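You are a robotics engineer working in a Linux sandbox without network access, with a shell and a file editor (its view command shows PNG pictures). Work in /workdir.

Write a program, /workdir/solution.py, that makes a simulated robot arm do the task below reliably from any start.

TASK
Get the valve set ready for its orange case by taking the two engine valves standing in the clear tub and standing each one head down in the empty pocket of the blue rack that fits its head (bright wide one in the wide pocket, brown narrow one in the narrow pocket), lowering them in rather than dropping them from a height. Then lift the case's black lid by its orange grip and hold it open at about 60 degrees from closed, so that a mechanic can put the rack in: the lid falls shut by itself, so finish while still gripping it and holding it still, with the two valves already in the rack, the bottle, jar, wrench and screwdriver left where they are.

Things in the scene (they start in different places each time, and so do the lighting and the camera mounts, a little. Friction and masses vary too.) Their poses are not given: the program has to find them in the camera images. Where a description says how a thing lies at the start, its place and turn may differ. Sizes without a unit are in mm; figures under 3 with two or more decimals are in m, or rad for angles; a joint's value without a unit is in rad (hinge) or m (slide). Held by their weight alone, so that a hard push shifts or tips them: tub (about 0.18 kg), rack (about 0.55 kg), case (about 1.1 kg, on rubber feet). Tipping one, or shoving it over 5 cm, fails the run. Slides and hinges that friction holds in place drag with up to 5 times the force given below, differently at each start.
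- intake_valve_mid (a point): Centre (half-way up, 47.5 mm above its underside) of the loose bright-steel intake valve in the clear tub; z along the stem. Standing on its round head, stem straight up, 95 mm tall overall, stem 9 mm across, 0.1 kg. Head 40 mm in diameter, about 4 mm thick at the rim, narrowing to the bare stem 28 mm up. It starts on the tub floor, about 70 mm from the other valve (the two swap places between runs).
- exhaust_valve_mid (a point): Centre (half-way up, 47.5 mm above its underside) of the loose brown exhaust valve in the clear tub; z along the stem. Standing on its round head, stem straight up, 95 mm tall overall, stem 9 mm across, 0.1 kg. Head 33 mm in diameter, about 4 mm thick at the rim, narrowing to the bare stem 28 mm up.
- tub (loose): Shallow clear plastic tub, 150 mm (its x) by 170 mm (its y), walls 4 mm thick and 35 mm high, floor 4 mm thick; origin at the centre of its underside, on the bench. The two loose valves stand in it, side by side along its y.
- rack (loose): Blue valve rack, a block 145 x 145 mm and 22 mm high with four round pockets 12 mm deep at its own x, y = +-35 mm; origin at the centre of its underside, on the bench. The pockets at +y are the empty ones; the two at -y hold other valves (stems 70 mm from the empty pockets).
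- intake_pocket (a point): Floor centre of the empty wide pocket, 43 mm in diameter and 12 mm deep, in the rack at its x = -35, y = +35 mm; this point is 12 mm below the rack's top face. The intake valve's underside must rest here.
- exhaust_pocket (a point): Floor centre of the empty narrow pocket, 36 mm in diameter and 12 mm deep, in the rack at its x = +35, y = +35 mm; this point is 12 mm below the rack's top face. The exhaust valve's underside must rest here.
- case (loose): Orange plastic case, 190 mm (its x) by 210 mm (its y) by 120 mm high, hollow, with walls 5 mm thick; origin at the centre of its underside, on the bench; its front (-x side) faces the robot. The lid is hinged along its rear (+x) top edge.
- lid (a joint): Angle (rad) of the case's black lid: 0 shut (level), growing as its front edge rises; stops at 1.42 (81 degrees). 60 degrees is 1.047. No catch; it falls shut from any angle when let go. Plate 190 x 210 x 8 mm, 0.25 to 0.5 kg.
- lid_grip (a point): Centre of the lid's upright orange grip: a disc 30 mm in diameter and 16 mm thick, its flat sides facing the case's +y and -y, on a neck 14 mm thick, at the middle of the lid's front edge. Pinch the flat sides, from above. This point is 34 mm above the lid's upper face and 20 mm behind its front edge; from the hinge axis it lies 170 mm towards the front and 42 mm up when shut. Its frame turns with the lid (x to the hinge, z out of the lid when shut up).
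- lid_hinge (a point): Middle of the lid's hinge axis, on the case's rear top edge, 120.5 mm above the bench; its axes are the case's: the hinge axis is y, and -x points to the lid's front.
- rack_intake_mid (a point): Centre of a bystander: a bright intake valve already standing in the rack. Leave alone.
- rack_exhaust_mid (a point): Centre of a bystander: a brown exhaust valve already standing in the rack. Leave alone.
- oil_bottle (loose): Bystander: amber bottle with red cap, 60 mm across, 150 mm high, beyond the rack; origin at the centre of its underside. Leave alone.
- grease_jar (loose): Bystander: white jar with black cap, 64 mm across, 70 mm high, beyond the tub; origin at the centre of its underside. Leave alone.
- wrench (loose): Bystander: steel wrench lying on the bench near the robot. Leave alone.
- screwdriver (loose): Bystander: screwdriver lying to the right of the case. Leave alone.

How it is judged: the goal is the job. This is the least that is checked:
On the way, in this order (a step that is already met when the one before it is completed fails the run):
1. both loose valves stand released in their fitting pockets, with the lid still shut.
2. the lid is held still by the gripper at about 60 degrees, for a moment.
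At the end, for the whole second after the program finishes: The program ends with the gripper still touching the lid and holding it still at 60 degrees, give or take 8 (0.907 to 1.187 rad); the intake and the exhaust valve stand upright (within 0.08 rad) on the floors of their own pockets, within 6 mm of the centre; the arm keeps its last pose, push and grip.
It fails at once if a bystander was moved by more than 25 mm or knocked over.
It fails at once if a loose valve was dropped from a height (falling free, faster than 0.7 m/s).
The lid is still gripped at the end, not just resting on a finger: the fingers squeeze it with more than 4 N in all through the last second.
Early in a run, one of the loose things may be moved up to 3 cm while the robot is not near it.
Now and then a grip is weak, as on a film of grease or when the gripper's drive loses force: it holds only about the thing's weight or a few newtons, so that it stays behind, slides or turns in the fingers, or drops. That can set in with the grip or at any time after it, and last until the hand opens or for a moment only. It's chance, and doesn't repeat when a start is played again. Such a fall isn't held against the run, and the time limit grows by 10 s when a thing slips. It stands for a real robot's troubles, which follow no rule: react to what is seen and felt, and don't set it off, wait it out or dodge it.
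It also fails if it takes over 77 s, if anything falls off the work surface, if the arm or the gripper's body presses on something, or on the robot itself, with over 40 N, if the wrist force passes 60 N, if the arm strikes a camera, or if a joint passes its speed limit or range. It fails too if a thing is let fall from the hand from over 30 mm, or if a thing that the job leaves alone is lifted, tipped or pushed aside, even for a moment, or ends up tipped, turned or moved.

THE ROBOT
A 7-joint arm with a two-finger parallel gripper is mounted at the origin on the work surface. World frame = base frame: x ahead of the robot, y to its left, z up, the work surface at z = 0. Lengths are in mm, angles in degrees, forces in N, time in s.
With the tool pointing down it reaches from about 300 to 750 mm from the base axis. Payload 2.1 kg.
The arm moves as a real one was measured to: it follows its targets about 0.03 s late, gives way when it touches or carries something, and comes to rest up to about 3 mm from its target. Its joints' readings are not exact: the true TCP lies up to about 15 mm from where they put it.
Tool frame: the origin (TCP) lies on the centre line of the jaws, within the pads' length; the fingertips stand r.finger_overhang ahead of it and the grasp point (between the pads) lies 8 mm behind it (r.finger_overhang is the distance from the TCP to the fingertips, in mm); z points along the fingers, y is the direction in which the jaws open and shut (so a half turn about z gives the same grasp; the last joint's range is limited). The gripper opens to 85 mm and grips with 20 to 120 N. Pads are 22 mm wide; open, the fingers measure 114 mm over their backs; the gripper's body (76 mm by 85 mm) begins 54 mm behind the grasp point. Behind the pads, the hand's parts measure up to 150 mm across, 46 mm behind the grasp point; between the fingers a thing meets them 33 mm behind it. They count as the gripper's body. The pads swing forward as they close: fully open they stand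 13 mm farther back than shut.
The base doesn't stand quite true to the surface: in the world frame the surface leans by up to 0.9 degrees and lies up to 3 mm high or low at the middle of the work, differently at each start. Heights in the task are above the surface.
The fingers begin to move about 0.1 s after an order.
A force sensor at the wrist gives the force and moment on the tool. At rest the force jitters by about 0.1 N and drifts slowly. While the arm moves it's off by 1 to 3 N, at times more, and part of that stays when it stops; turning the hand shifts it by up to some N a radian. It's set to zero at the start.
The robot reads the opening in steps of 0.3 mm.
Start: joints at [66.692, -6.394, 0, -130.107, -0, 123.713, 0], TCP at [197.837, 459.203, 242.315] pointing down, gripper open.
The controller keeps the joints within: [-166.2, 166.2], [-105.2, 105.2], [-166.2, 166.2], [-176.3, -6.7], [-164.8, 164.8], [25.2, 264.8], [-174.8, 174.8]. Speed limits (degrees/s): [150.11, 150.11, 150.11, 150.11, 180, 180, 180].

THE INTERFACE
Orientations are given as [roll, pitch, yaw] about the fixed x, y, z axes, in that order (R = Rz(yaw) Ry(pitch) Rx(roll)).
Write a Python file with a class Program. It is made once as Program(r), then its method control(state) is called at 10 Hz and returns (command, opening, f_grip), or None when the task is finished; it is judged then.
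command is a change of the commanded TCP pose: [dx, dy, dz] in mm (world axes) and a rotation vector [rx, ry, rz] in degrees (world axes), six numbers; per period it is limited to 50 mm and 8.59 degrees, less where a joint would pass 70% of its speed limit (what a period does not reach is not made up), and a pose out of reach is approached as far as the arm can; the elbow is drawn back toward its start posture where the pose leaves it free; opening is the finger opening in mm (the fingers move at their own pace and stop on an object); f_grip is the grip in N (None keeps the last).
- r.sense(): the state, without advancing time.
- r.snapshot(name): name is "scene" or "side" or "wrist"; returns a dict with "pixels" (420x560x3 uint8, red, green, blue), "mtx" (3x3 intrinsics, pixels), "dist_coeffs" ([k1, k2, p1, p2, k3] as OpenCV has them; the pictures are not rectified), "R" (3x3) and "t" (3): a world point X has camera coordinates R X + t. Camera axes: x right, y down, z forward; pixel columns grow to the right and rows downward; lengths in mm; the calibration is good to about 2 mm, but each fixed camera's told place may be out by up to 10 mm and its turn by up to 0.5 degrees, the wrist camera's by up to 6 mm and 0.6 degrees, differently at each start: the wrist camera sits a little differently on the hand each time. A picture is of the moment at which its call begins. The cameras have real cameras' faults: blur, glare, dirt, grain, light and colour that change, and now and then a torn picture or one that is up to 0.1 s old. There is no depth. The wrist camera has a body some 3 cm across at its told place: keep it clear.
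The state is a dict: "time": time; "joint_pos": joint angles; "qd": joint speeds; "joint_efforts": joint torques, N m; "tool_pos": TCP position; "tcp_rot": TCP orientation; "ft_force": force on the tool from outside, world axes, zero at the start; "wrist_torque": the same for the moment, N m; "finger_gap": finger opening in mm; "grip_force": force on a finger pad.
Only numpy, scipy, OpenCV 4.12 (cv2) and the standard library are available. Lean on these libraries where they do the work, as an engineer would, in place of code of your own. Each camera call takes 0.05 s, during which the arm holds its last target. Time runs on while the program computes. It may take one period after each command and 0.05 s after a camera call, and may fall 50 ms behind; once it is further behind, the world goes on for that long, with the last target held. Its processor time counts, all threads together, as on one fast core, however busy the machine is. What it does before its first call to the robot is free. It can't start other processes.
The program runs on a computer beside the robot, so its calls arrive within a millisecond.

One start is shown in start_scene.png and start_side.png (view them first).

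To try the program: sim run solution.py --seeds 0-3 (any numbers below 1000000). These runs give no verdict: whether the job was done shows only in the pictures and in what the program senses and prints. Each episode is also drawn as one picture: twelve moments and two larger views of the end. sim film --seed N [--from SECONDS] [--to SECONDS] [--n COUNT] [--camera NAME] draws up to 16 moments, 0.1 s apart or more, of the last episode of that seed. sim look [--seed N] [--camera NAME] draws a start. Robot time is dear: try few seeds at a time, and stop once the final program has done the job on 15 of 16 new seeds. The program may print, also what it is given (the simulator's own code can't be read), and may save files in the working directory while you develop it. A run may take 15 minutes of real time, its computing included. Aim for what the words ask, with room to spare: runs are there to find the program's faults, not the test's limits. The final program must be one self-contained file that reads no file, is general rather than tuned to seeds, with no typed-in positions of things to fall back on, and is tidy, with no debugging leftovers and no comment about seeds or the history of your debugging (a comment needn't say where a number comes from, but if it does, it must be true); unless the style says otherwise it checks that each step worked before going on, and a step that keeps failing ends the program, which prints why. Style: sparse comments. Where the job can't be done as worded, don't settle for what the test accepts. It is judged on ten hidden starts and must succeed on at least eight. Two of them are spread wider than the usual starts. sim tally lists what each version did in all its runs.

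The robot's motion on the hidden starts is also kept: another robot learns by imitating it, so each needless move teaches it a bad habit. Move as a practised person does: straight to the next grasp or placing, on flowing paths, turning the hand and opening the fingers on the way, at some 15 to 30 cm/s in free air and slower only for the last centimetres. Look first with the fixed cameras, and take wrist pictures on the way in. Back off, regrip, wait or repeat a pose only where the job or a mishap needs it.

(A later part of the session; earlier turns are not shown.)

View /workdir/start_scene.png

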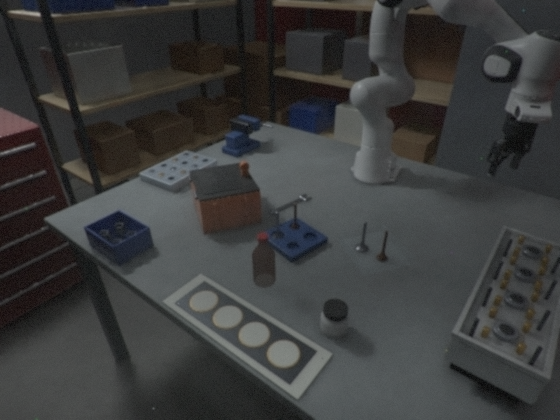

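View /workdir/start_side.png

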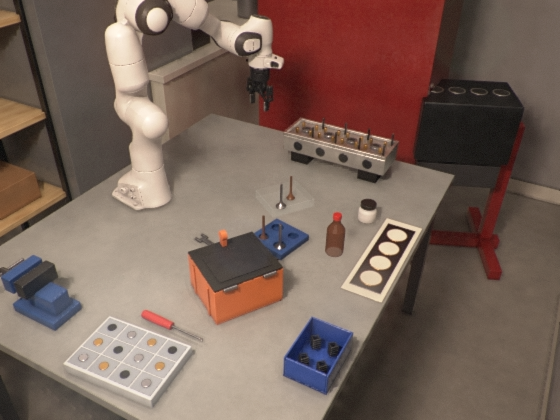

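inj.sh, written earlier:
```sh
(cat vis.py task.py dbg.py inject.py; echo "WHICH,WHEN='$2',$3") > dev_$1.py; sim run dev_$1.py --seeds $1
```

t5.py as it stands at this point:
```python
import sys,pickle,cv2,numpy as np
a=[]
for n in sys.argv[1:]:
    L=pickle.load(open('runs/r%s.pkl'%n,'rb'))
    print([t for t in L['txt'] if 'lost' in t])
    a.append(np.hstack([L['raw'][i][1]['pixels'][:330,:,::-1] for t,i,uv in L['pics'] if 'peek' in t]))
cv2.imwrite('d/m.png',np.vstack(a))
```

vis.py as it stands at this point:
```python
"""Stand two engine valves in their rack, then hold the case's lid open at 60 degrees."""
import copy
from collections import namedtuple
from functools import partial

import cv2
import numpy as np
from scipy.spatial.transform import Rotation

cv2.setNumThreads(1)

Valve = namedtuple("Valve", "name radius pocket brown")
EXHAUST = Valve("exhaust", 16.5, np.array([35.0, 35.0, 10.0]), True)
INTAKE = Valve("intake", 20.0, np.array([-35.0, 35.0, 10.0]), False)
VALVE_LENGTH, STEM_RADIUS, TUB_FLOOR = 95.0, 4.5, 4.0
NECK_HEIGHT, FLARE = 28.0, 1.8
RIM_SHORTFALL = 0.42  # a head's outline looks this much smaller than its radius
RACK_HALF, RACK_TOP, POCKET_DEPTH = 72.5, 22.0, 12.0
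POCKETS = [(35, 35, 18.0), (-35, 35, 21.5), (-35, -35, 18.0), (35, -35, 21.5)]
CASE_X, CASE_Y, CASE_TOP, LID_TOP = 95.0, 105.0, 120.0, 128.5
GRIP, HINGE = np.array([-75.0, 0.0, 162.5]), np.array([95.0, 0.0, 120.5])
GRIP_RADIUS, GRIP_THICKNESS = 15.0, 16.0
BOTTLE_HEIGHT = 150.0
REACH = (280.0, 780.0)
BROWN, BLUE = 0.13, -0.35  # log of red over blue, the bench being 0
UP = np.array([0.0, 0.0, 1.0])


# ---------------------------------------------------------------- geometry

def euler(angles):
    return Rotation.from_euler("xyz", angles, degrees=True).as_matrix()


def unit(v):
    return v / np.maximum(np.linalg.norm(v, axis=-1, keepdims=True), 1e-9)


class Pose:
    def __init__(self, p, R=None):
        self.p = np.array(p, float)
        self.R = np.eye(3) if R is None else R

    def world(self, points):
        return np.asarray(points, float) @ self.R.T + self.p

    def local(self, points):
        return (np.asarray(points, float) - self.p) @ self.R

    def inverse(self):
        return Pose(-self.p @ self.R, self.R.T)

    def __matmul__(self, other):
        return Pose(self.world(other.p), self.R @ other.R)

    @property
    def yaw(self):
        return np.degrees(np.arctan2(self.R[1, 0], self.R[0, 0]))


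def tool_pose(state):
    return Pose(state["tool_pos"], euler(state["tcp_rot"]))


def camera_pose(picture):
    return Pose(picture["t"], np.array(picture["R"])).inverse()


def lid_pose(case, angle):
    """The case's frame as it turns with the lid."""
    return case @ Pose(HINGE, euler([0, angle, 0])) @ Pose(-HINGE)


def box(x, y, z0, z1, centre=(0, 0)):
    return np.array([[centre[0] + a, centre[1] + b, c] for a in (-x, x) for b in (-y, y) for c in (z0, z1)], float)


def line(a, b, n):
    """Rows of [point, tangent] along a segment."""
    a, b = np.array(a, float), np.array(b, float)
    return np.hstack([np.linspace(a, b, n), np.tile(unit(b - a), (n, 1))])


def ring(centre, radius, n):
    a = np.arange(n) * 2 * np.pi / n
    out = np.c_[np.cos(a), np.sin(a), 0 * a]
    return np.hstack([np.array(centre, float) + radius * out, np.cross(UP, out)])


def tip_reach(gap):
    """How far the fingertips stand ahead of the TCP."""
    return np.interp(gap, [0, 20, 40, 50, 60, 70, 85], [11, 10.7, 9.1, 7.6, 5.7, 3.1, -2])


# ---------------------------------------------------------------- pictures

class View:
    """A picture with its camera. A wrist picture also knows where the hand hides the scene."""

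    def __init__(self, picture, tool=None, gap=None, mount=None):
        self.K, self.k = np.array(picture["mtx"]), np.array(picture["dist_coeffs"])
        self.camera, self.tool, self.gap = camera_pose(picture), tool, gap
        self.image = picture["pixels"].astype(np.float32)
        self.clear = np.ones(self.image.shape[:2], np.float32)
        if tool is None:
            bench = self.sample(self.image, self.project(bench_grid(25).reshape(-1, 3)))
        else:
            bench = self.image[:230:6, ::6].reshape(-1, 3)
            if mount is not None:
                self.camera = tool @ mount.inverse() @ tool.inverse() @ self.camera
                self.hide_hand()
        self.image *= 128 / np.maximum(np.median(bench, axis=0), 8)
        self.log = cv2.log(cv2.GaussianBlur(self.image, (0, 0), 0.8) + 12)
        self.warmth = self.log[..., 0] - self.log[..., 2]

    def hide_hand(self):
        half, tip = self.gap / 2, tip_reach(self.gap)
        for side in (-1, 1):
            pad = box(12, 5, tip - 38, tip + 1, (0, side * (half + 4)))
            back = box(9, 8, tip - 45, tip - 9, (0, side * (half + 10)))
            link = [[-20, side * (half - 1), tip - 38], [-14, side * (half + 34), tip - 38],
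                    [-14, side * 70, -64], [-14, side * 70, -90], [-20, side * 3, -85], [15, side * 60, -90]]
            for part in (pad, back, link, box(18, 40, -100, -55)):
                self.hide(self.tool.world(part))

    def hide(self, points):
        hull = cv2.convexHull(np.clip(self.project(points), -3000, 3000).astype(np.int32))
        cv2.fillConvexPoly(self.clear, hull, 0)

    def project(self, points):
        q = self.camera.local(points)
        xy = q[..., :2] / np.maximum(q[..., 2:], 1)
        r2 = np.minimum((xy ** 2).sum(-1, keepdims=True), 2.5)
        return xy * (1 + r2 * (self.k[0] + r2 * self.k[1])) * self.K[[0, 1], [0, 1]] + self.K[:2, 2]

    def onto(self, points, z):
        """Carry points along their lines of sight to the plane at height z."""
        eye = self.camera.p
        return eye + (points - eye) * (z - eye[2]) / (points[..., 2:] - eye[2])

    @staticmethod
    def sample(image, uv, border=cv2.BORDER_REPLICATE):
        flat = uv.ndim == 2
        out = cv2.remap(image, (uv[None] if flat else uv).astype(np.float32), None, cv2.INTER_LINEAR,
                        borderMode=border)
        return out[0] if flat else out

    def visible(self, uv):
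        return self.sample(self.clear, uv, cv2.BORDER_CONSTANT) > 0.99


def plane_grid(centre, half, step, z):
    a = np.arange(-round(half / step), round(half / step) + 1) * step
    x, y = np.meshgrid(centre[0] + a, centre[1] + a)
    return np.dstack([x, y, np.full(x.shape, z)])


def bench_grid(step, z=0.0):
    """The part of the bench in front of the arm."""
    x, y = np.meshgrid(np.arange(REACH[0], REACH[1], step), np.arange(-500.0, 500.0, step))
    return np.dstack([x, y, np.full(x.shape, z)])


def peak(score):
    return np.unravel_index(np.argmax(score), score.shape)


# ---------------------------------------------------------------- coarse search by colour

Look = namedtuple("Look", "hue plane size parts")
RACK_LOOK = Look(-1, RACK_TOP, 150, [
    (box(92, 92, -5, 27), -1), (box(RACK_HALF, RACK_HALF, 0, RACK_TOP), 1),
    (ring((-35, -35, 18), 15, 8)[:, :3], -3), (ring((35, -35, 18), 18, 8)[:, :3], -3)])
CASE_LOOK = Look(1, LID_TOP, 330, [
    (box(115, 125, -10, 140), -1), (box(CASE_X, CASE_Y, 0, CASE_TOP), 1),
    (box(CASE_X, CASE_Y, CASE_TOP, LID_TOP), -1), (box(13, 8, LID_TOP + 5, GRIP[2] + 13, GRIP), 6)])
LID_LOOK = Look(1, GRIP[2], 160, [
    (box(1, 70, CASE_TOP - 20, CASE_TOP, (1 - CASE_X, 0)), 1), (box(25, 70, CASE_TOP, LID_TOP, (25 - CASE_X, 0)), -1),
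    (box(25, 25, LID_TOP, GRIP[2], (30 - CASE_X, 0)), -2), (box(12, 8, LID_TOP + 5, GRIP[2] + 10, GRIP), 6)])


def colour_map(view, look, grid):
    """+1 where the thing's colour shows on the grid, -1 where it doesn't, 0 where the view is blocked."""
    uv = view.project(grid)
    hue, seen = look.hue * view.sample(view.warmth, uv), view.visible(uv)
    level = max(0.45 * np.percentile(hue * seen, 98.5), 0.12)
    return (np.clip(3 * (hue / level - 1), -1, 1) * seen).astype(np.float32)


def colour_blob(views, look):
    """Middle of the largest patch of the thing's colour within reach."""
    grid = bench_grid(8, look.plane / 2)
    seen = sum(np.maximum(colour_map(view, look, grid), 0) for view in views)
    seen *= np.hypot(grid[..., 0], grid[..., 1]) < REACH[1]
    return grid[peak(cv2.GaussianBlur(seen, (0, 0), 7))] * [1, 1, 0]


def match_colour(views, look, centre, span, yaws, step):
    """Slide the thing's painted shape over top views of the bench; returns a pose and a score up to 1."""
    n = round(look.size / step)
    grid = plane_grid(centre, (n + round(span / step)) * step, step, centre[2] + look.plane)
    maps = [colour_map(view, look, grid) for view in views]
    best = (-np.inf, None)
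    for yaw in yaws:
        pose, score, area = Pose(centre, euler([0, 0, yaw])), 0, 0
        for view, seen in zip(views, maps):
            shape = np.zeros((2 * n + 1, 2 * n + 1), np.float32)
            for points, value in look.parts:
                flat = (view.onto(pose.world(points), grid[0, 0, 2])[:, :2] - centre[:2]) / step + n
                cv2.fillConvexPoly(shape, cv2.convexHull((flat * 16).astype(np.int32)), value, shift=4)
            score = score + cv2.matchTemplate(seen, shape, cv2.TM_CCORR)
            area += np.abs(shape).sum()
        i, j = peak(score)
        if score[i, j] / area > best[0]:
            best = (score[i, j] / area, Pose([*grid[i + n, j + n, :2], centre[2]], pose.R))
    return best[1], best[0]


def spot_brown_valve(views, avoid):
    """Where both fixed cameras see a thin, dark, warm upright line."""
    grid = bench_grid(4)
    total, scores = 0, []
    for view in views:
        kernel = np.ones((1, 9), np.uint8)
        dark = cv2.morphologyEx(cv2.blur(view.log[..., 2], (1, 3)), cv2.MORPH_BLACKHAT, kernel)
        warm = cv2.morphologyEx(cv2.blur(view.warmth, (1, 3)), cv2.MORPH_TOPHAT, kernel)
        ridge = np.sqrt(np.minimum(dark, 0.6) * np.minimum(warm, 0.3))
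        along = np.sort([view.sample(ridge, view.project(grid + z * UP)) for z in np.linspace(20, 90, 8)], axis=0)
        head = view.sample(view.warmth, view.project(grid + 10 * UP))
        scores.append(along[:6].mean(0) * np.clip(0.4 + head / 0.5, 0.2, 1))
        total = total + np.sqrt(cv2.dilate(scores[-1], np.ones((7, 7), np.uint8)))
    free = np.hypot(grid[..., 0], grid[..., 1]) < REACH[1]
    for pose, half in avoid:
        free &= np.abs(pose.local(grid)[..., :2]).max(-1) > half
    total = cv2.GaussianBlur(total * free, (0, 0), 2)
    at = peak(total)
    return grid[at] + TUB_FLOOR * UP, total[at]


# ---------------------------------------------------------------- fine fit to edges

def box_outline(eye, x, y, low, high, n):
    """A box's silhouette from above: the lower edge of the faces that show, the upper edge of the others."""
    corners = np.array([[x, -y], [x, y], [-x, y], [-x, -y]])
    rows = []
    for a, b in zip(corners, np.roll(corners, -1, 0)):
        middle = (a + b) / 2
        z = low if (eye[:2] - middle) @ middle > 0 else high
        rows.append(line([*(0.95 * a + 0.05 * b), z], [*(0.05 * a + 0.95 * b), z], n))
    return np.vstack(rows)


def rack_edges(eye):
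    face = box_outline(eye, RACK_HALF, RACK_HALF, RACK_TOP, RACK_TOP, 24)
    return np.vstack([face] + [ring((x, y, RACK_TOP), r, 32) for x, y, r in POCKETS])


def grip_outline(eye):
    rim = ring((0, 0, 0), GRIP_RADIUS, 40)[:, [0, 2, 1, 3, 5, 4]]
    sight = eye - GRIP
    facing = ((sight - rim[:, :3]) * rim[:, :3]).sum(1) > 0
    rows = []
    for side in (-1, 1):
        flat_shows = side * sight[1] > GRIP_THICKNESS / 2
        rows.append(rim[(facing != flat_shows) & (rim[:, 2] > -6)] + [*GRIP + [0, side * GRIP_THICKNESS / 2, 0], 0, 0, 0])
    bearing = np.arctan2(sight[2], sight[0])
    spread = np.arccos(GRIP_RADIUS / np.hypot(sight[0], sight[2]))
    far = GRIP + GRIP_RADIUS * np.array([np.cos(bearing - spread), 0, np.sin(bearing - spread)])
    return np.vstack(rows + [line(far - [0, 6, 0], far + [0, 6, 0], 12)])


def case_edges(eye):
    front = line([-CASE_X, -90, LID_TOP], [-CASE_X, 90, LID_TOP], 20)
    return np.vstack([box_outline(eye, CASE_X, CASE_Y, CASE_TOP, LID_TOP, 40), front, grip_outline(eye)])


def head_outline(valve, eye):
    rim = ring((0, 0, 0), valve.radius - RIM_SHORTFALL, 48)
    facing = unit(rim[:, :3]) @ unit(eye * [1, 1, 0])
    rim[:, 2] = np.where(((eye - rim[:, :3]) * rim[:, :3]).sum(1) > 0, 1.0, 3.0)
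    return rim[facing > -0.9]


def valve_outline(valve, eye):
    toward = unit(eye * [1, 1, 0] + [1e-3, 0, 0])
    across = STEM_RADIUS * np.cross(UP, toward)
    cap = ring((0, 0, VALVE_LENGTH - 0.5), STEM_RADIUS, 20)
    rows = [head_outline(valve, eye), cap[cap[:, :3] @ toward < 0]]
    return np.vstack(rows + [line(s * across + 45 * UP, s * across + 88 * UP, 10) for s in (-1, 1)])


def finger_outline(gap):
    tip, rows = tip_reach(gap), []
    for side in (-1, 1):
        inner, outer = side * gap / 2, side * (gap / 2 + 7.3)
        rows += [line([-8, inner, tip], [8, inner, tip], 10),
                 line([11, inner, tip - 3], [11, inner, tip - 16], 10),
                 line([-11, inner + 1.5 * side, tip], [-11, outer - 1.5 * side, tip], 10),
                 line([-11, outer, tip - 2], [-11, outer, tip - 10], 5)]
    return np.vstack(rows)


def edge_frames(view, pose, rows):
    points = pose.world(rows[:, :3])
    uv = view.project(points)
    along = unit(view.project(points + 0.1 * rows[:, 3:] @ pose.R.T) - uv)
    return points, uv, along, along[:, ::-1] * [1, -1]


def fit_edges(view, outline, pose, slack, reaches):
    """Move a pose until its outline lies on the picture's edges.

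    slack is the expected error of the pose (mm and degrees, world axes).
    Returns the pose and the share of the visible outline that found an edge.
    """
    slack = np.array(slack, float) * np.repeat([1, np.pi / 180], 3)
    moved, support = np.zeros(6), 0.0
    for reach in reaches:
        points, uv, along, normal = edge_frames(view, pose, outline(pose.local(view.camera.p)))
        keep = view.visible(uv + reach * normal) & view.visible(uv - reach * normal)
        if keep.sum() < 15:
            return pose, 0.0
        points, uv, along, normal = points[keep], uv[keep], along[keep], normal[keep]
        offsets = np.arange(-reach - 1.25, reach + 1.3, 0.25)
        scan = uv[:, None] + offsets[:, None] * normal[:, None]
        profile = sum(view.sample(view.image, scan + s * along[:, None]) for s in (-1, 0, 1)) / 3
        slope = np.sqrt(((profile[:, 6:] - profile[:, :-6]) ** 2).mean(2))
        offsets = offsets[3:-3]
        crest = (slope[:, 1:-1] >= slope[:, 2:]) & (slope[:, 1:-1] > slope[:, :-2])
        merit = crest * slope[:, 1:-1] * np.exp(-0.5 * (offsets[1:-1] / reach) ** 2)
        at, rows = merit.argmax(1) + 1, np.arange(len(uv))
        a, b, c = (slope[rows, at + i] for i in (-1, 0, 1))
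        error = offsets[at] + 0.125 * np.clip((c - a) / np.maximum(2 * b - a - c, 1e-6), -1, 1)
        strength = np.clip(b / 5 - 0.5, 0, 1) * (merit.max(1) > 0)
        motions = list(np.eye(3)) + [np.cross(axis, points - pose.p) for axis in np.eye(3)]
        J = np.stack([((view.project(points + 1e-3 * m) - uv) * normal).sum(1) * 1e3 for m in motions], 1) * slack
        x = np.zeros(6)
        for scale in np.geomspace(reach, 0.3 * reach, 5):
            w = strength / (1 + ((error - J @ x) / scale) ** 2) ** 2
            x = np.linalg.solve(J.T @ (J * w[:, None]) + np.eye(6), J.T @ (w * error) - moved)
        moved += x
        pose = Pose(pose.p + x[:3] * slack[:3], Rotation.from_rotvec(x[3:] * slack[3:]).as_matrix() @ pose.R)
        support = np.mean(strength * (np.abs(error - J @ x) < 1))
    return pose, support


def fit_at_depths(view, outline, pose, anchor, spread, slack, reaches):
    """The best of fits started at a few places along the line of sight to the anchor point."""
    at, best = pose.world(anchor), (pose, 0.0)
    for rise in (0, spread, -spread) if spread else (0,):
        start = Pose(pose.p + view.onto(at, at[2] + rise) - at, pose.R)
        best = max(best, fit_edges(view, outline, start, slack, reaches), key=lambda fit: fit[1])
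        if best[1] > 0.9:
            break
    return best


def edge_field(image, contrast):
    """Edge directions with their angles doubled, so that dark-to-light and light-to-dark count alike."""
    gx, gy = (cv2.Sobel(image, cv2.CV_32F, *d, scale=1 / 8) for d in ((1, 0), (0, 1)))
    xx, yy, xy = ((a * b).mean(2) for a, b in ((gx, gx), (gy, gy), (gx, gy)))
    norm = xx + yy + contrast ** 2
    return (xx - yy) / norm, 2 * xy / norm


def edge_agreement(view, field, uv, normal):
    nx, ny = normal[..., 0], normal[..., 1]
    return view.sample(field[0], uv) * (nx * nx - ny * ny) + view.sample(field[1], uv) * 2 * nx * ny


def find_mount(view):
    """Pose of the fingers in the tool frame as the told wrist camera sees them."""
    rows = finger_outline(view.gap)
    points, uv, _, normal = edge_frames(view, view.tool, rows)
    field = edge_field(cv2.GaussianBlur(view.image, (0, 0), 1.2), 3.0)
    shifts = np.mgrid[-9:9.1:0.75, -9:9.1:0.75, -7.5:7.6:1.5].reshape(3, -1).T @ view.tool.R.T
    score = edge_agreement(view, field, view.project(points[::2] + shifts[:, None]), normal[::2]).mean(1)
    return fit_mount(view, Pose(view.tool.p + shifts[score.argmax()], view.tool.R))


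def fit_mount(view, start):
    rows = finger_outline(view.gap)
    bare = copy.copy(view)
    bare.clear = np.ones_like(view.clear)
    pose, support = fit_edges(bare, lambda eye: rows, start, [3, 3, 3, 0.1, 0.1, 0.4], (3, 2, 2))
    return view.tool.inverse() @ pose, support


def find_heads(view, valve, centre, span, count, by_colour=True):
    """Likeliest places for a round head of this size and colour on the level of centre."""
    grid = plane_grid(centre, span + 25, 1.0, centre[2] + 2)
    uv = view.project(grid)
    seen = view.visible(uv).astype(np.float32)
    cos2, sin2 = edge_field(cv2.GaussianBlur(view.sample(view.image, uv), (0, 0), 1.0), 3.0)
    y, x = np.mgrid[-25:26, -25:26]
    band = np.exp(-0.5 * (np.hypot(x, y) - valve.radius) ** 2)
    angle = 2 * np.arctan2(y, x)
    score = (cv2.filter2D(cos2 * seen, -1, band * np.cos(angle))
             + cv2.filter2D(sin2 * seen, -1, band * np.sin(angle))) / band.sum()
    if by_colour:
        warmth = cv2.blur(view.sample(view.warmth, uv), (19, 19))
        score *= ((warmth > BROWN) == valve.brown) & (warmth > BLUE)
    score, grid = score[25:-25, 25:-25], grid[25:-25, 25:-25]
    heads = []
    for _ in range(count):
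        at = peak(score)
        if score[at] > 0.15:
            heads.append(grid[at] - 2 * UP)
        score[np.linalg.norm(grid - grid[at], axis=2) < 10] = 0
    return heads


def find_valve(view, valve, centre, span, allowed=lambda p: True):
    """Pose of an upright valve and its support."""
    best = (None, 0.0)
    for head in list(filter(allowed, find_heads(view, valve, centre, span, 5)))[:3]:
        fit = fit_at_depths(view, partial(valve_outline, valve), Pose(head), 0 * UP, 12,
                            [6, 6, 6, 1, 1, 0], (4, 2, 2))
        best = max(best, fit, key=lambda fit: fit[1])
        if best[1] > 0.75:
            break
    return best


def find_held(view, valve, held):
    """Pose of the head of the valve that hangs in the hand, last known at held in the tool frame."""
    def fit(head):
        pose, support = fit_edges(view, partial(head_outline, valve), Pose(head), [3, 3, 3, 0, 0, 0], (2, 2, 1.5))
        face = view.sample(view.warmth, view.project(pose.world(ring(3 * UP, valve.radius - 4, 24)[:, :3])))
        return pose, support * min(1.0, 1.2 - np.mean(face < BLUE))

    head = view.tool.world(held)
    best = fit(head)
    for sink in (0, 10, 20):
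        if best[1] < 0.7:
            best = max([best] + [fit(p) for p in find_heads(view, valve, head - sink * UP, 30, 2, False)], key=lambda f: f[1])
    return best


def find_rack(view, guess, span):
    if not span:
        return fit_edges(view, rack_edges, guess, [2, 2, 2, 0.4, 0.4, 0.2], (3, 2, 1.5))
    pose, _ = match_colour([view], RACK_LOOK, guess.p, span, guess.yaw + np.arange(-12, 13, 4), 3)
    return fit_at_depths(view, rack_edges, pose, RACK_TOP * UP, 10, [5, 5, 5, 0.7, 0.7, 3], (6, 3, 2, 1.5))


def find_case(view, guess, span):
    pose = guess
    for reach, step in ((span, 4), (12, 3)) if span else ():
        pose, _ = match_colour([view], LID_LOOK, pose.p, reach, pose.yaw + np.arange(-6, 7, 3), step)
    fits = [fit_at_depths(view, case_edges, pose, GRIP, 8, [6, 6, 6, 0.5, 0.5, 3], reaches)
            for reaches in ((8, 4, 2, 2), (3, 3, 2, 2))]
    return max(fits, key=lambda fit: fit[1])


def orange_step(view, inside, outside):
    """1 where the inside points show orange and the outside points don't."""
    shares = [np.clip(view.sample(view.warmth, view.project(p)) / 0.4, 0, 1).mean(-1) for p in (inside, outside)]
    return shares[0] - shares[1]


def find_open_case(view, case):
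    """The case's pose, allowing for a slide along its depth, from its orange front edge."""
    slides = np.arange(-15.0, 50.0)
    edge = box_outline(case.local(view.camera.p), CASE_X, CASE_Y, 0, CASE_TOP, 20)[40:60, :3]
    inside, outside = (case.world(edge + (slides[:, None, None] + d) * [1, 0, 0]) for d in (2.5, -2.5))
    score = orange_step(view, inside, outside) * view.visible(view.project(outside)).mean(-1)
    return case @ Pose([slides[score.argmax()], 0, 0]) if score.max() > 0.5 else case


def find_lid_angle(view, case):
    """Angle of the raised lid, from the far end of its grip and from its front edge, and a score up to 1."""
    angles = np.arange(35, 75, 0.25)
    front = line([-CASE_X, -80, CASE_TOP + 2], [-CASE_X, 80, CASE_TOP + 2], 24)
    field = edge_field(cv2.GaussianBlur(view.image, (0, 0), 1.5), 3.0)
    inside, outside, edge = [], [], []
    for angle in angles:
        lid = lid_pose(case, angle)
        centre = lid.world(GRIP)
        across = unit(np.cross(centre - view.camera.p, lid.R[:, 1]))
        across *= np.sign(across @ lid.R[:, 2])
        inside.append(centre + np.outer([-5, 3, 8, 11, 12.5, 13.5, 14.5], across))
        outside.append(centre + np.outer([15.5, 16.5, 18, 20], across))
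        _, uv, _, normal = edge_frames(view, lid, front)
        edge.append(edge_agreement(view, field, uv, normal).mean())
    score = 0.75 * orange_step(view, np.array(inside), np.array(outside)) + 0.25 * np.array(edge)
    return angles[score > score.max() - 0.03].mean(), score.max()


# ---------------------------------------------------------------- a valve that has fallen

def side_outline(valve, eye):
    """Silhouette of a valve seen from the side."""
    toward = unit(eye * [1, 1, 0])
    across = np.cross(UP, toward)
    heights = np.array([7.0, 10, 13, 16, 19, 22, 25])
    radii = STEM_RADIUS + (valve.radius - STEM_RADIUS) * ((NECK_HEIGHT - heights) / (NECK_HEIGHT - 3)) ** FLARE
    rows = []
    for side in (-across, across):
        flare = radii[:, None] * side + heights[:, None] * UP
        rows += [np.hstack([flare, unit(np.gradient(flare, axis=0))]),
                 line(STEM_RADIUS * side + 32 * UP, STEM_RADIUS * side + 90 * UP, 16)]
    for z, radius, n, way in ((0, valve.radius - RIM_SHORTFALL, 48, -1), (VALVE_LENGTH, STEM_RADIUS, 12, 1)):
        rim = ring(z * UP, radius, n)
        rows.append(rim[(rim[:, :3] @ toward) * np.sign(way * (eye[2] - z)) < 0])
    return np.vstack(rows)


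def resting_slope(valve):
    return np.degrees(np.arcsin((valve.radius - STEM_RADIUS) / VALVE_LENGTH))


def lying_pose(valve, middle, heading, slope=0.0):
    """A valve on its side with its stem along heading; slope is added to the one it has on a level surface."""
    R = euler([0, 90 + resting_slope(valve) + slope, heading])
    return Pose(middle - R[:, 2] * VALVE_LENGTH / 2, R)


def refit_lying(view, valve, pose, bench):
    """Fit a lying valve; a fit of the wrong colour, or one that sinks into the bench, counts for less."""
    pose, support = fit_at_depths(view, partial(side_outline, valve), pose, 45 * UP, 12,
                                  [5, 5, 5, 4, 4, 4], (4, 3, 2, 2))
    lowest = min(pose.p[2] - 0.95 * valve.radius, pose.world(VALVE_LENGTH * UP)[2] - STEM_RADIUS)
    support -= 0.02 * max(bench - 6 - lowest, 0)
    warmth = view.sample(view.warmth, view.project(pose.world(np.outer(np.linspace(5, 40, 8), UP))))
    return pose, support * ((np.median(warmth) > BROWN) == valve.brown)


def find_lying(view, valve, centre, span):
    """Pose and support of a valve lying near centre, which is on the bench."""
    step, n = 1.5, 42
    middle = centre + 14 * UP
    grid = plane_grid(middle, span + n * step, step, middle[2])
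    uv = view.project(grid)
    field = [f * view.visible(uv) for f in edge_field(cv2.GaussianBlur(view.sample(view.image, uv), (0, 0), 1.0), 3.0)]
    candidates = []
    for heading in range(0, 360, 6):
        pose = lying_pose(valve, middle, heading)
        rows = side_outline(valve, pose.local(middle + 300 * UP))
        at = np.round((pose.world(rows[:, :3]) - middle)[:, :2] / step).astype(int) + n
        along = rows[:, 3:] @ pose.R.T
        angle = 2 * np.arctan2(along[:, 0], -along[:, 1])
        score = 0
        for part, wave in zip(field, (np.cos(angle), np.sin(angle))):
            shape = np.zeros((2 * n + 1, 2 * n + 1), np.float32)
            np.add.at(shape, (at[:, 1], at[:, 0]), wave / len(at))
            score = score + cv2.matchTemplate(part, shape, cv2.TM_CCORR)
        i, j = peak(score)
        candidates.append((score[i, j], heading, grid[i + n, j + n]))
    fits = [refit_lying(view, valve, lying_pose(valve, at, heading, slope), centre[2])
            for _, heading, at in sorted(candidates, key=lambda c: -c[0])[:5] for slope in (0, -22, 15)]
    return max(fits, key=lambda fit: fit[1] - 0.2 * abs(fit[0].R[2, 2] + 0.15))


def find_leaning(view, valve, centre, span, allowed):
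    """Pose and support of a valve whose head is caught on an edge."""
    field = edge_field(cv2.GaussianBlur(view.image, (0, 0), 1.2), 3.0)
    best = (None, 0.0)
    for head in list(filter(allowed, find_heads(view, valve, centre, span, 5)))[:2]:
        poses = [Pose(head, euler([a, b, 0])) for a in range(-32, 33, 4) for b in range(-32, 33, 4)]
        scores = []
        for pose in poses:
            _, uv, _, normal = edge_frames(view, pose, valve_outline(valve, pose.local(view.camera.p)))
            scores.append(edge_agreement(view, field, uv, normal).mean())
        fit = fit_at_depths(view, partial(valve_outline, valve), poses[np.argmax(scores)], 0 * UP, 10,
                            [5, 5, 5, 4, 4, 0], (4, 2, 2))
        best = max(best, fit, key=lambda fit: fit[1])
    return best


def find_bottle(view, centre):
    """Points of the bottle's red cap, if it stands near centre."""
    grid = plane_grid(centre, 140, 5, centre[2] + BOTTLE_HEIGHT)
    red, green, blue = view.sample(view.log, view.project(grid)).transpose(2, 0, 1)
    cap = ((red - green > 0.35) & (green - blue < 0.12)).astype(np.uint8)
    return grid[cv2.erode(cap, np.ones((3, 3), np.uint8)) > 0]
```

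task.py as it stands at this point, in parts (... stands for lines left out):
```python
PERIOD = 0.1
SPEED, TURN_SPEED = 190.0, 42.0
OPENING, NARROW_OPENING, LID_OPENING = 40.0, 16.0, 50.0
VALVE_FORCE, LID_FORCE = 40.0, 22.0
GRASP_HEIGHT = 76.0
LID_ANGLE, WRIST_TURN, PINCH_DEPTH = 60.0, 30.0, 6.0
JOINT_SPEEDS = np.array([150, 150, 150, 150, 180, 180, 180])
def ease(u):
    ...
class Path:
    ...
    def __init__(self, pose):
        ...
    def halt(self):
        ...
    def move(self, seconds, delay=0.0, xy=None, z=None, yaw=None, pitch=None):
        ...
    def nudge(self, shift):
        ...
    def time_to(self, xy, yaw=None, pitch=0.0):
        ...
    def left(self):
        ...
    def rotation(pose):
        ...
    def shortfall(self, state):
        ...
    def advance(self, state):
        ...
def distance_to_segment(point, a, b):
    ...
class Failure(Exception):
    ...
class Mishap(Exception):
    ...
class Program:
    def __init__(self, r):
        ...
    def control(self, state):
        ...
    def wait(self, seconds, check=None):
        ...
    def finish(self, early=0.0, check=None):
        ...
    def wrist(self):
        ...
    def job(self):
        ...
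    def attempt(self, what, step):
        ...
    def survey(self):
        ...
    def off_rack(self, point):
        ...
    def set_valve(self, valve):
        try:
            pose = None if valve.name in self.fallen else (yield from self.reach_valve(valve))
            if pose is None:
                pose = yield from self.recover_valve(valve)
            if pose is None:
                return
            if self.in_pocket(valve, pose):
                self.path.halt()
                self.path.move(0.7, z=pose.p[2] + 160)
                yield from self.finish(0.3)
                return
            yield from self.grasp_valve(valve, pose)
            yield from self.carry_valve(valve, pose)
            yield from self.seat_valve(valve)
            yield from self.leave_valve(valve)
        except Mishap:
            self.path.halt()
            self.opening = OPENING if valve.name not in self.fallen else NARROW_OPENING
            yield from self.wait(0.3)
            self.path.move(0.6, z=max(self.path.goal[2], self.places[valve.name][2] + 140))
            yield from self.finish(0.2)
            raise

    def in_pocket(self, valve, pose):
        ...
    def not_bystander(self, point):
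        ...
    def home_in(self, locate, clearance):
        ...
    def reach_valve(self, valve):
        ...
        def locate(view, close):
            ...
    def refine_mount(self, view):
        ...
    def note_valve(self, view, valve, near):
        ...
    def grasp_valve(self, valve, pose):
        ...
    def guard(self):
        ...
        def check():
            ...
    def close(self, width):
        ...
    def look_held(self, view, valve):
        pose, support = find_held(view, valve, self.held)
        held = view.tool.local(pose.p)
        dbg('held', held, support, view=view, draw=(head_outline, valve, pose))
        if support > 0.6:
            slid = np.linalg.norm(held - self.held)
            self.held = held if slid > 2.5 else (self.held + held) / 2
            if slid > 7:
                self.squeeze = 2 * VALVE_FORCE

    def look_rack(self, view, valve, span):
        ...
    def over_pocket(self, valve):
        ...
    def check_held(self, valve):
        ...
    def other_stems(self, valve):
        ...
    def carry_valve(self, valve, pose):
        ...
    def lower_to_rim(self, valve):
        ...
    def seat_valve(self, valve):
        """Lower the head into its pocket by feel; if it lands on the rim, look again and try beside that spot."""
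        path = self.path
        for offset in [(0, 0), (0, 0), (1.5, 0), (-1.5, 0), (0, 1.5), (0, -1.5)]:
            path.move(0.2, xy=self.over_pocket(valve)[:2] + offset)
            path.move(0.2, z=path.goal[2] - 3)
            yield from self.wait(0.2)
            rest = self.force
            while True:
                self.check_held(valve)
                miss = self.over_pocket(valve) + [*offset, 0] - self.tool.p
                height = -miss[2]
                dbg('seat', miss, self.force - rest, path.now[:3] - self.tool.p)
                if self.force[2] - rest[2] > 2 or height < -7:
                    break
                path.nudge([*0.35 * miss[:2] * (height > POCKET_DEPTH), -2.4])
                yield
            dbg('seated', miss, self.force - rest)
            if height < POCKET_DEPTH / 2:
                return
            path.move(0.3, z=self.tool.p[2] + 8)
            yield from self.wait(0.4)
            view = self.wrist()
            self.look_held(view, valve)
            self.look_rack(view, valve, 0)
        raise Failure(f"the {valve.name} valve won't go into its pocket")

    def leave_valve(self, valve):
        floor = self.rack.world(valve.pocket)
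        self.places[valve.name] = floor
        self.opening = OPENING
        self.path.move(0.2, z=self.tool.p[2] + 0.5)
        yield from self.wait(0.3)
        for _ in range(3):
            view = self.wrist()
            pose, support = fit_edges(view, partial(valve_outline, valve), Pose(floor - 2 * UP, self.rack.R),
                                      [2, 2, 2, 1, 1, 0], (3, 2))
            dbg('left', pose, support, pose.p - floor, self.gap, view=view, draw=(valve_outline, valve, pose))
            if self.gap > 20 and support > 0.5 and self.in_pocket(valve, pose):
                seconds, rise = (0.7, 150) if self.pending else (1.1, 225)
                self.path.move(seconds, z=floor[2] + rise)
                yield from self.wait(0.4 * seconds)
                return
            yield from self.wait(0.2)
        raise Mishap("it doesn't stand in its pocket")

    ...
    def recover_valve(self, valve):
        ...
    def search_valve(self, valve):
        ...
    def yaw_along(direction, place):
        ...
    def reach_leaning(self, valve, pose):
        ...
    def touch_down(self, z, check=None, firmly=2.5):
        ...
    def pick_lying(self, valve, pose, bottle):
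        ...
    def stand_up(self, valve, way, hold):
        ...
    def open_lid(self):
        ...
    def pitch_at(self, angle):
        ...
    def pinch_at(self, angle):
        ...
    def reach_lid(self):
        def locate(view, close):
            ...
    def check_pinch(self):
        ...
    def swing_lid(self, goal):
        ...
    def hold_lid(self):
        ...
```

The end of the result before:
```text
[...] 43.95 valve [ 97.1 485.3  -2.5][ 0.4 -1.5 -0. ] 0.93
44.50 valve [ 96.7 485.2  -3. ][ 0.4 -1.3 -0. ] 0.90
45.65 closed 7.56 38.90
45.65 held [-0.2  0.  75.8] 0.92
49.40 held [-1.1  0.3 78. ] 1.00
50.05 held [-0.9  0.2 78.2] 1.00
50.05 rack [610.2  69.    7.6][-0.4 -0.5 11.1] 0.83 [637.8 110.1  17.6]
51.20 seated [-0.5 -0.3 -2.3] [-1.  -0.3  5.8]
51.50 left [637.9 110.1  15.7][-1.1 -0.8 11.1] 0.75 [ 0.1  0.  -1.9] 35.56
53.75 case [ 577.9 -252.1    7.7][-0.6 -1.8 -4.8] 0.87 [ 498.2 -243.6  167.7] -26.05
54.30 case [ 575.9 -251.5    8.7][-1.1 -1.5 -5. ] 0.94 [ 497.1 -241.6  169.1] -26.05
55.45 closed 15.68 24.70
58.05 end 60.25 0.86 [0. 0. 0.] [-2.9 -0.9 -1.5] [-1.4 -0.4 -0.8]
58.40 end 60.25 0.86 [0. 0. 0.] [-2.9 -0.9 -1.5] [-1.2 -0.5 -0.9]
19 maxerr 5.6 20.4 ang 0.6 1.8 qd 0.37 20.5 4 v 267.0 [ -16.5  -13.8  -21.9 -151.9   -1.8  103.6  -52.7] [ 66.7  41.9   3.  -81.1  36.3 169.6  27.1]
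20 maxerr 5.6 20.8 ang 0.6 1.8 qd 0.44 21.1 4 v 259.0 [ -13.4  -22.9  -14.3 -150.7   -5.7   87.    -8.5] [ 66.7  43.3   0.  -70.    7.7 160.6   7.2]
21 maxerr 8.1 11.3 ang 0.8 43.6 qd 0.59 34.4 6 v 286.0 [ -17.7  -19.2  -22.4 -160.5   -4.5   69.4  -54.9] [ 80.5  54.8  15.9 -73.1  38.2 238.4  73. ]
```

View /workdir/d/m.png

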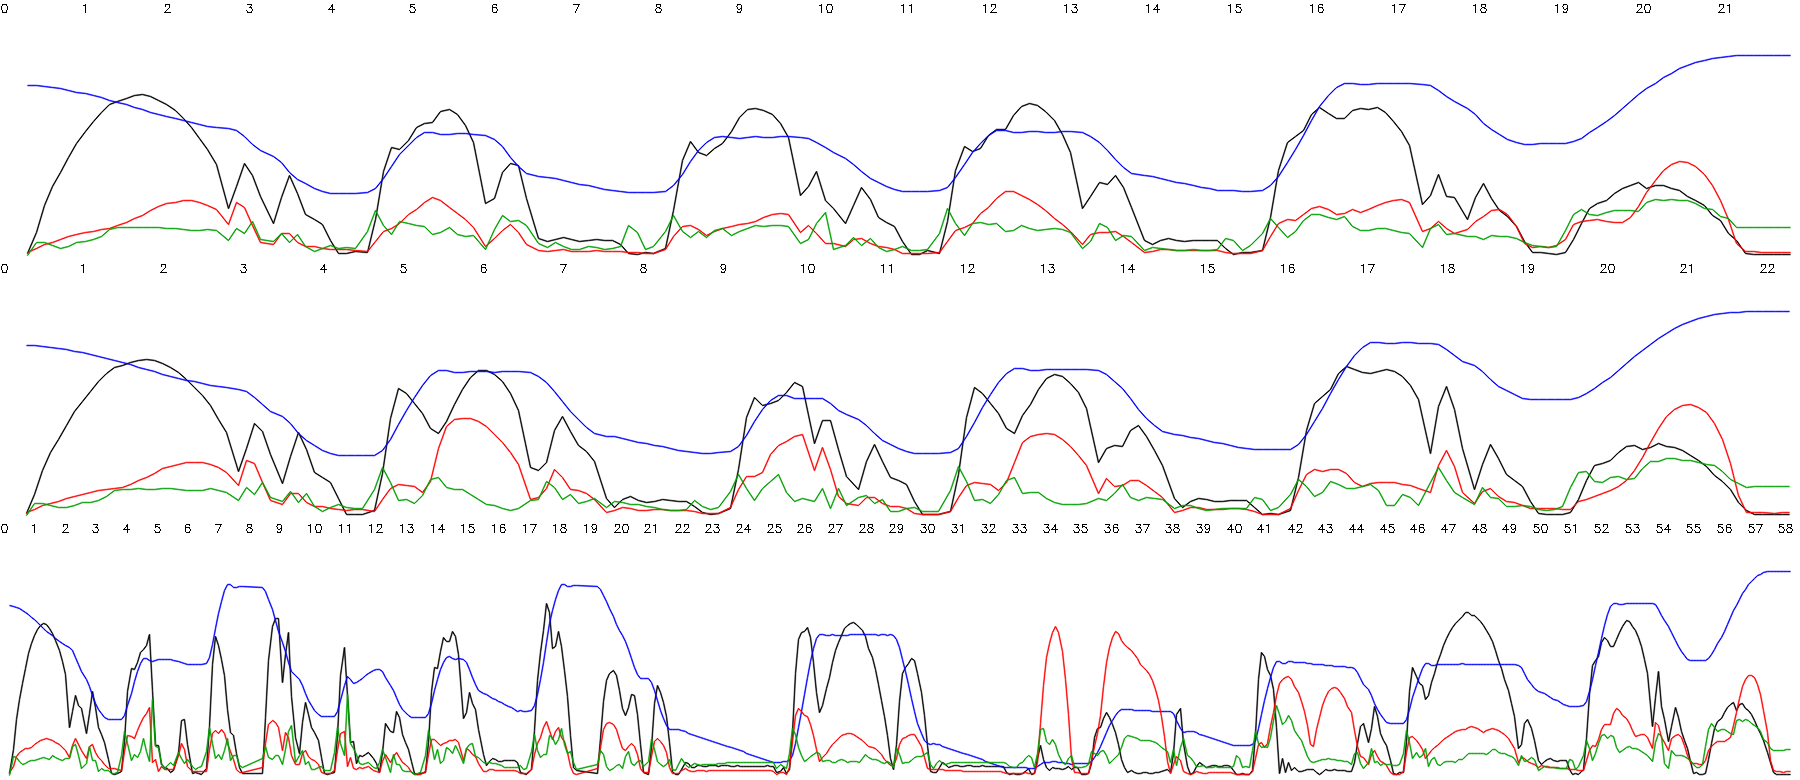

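```bash
cd /workdir; cat > t8.py <<'E'
import sys,pickle,cv2,numpy as np
a=[]
for n in sys.argv[2:]:
    L=pickle.load(open('runs/r%s.pkl'%n,'rb'))
    for t,i,uv in [p for p in L['pics'] if p[0].split()[1] in sys.argv[1].split(',') and p[2] is not None]:
        im=cv2.resize(L['raw'][i][1]['pixels'][...,::-1],None,fx=3,fy=3,interpolation=cv2.INTER_CUBIC)
        for u in np.clip(uv,-999,999): cv2.circle(im,tuple(((u+.5)*24-4).astype(int)),7,(0,255,0),-1,cv2.LINE_AA,3)
        c=np.clip(((uv.max(0)+uv.min(0))*1.5).astype(int),225,[1455,1035]); im=im[c[1]-225:c[1]+225,c[0]-180:c[0]+180].copy()
        cv2.putText(im,n+' '+' '.join(t.split()[:2])+' '+t.split(']')[2][:5],(5,20),0,.7,(0,0,255),2);a.append(im)
while len(a)%5: a.append(a[0]*0)
cv2.imwrite('d/m.png',np.vstack([np.hstack(a[i:i+5]) for i in range(0,len(a),5)]))
E
python3 t8.py left,lying 19 20 21
```

View /workdir/d/m.png

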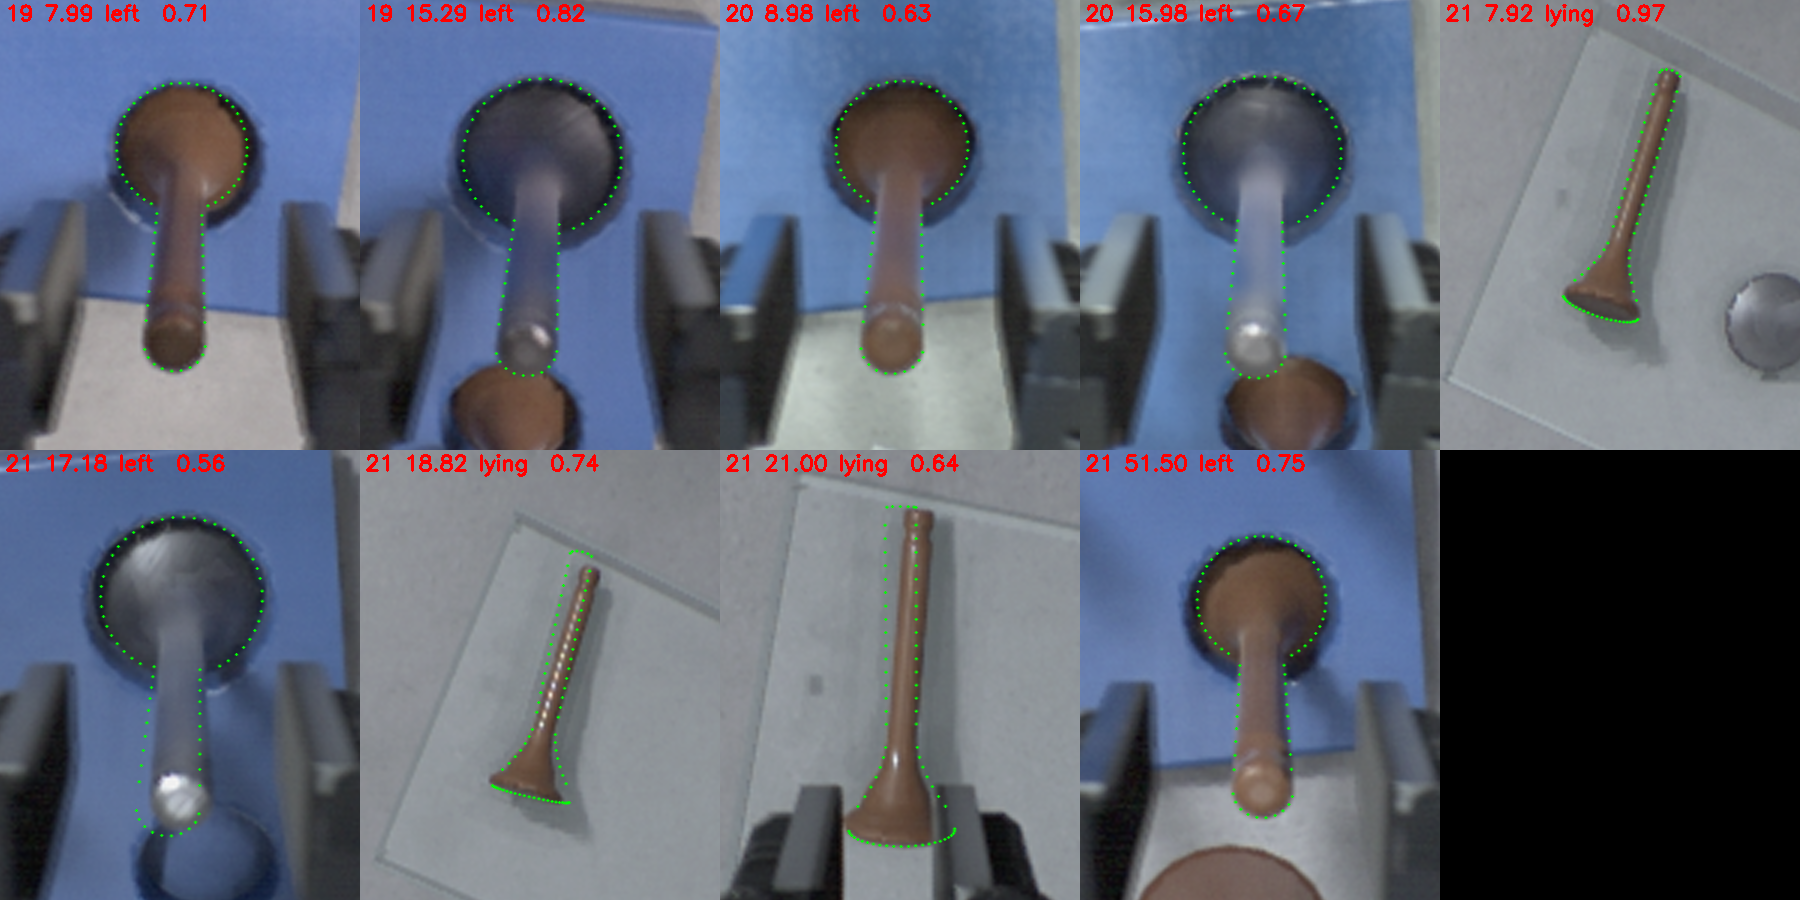

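```bash
cd /workdir; python3 - <<'E'
s=open('vis.py').read()
def sub(a,b):
    global s
    assert a in s,a
    s=s.replace(a,b)
sub('''def refit_lying(view, valve, pose, bench):''','''def fit_lying(view, valve, pose, bench):''')
sub('''    fits = [refit_lying(view''','''    fits = [fit_lying(view''')
sub('''    return max(fits, key=lambda fit: fit[1] - 0.2 * abs(fit[0].R[2, 2] + 0.15))
''','''    return refit_lying(view, valve, likeliest_lying(fits)[0], centre[2])
''')
sub("def find_lying(",'''def likeliest_lying(fits):
    return max(fits, key=lambda fit: fit[1] - 0.2 * abs(fit[0].R[2, 2] + 0.15))


def refit_lying(view, valve, pose, bench):
    starts = [Pose(pose.p, euler([0, 0, turn]) @ pose.R) for turn in (0, -3, 3)]
    return likeliest_lying([fit_lying(view, valve, start, bench) for start in starts])


def find_lying(''')
sub("for _, heading, at in sorted(candidates, key=lambda c: -c[0])[:5]","for _, heading, at in sorted(candidates, key=lambda c: -c[0])[:6]")
sub("range(0, 360, 6)","range(0, 360, 4)")
sub("def find_rack(",'''def tip_shows(view, pose):
    """Whether the round end of a stem shows where a valve standing at pose has it."""
    tip = ring((0, 0, 0), STEM_RADIUS - 0.3, 32)
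    start = pose.world(VALVE_LENGTH * UP)
    fit, support = fit_edges(view, lambda eye: tip, Pose(start), [2, 2, 1, 0, 0, 0], (6, 4, 3, 2))
    return support > 0.55 and np.linalg.norm(fit.p - start) < 5


def find_rack(''')
open('vis.py','w').write(s)
s=open('task.py').read()
sub('''            slid = np.linalg.norm(held - self.held)
            self.held = held if slid > 2.5 else (self.held + held) / 2
            if slid > 7:
                self.squeeze = 2 * VALVE_FORCE''','''            if np.linalg.norm(held - self.held) > 7:
                self.squeeze = 2 * VALVE_FORCE
            elif abs(held[2] - self.held[2]) < 2.5:
                held = view.tool.local(view.onto(pose.p, (pose.p[2] + view.tool.world(self.held)[2]) / 2))
            self.held = held''')
sub('''            yield from self.seat_valve(valve)
            yield from self.leave_valve(valve)''','''            felt = yield from self.seat_valve(valve)
            yield from self.leave_valve(valve, felt)''')
sub('''look again and try beside that spot."""''','''look again and try beside that spot.

        Returns whether the floor was felt at its proper depth.
        """''')
sub('''            if height < POCKET_DEPTH / 2:
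                return
''','''            if height < POCKET_DEPTH / 2:
                return abs(height) < 4.5
''')
sub("def leave_valve(self, valve):","def leave_valve(self, valve, felt):")
sub('''            pose, support = fit_edges(view, partial(valve_outline, valve), Pose(floor - 2 * UP, self.rack.R),
                                      [2, 2, 2, 1, 1, 0], (3, 2))
''','''            seated = Pose(floor, self.rack.R)
            pose, support = fit_edges(view, partial(valve_outline, valve), seated, [2, 2, 2, 1, 1, 0], (3, 2))
            upright = support > (0.35 if felt else 0.6) and self.in_pocket(valve, pose) or tip_shows(view, seated)
''').__class__
sub("if self.gap > 20 and support > 0.5 and self.in_pocket(valve, pose):","if self.gap > 20 and upright:")
sub("pose.p - floor, self.gap,","pose.p - floor, self.gap, felt, tip_shows(view, seated),")
open('task.py','w').write(s)
E
cat > injlid.py <<'E'

_P2 = Program
class Program(_P2):
    k = None
    def swing_lid(s, goal):
        if s.k is None: s.k = 0
        yield from super().swing_lid(goal)
    def control(s, st):
        c = super().control(st)
        if c and s.k is not None:
            s.k += 1
            if 12 <= s.k < 14: c = (c[0], 22, c[2])
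        return c
E
cat vis.py task.py dbg.py injlid.py > devl.py; (sim run devl.py --seeds 30 & sleep 6; sh inj.sh 31 intake 9 & sleep 6;  sh inj.sh 32 intake 15 & wait)
```

```text
seed 31: ran (17.71 s, 0.71 s of it while the program computed)
  peaks (forces smoothed over 0.04 s; joint_speed as a share of its limit): {'wrist_N': 4.74, 'joint_speed': 0.18}
  printed:
    Trouble setting the intake valve: it slipped out of the fingers
    Stopped: the intake valve lies where the hand can't get at it
    log 22
seed 31 drawn, picture: /workdir/pics/film_31_31.png
1 run
seed 30: ran (27.33 s, 0.08 s of it while the program computed)
  peaks (forces smoothed over 0.04 s; joint_speed as a share of its limit): {'wrist_N': 14.53, 'joint_speed': 0.4}
  printed:
    Trouble opening the lid: the fingers lost their force
    Both valves are in the rack and the lid is held at 60 degrees.
    log 23
seed 30 drawn, picture: /workdir/pics/film_30_30.png
1 run
seed 32: ran (33.87 s, 1.07 s of it while the program computed)
  peaks (forces smoothed over 0.04 s; joint_speed as a share of its limit): {'wrist_N': 6.21, 'joint_speed': 0.41}
  printed:
    Trouble setting the intake valve: it slipped out of the fingers
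    Both valves are in the rack and the lid is held at 58 degrees.
    log 24
seed 32 drawn, picture: /workdir/pics/film_32_32.png
1 run
```

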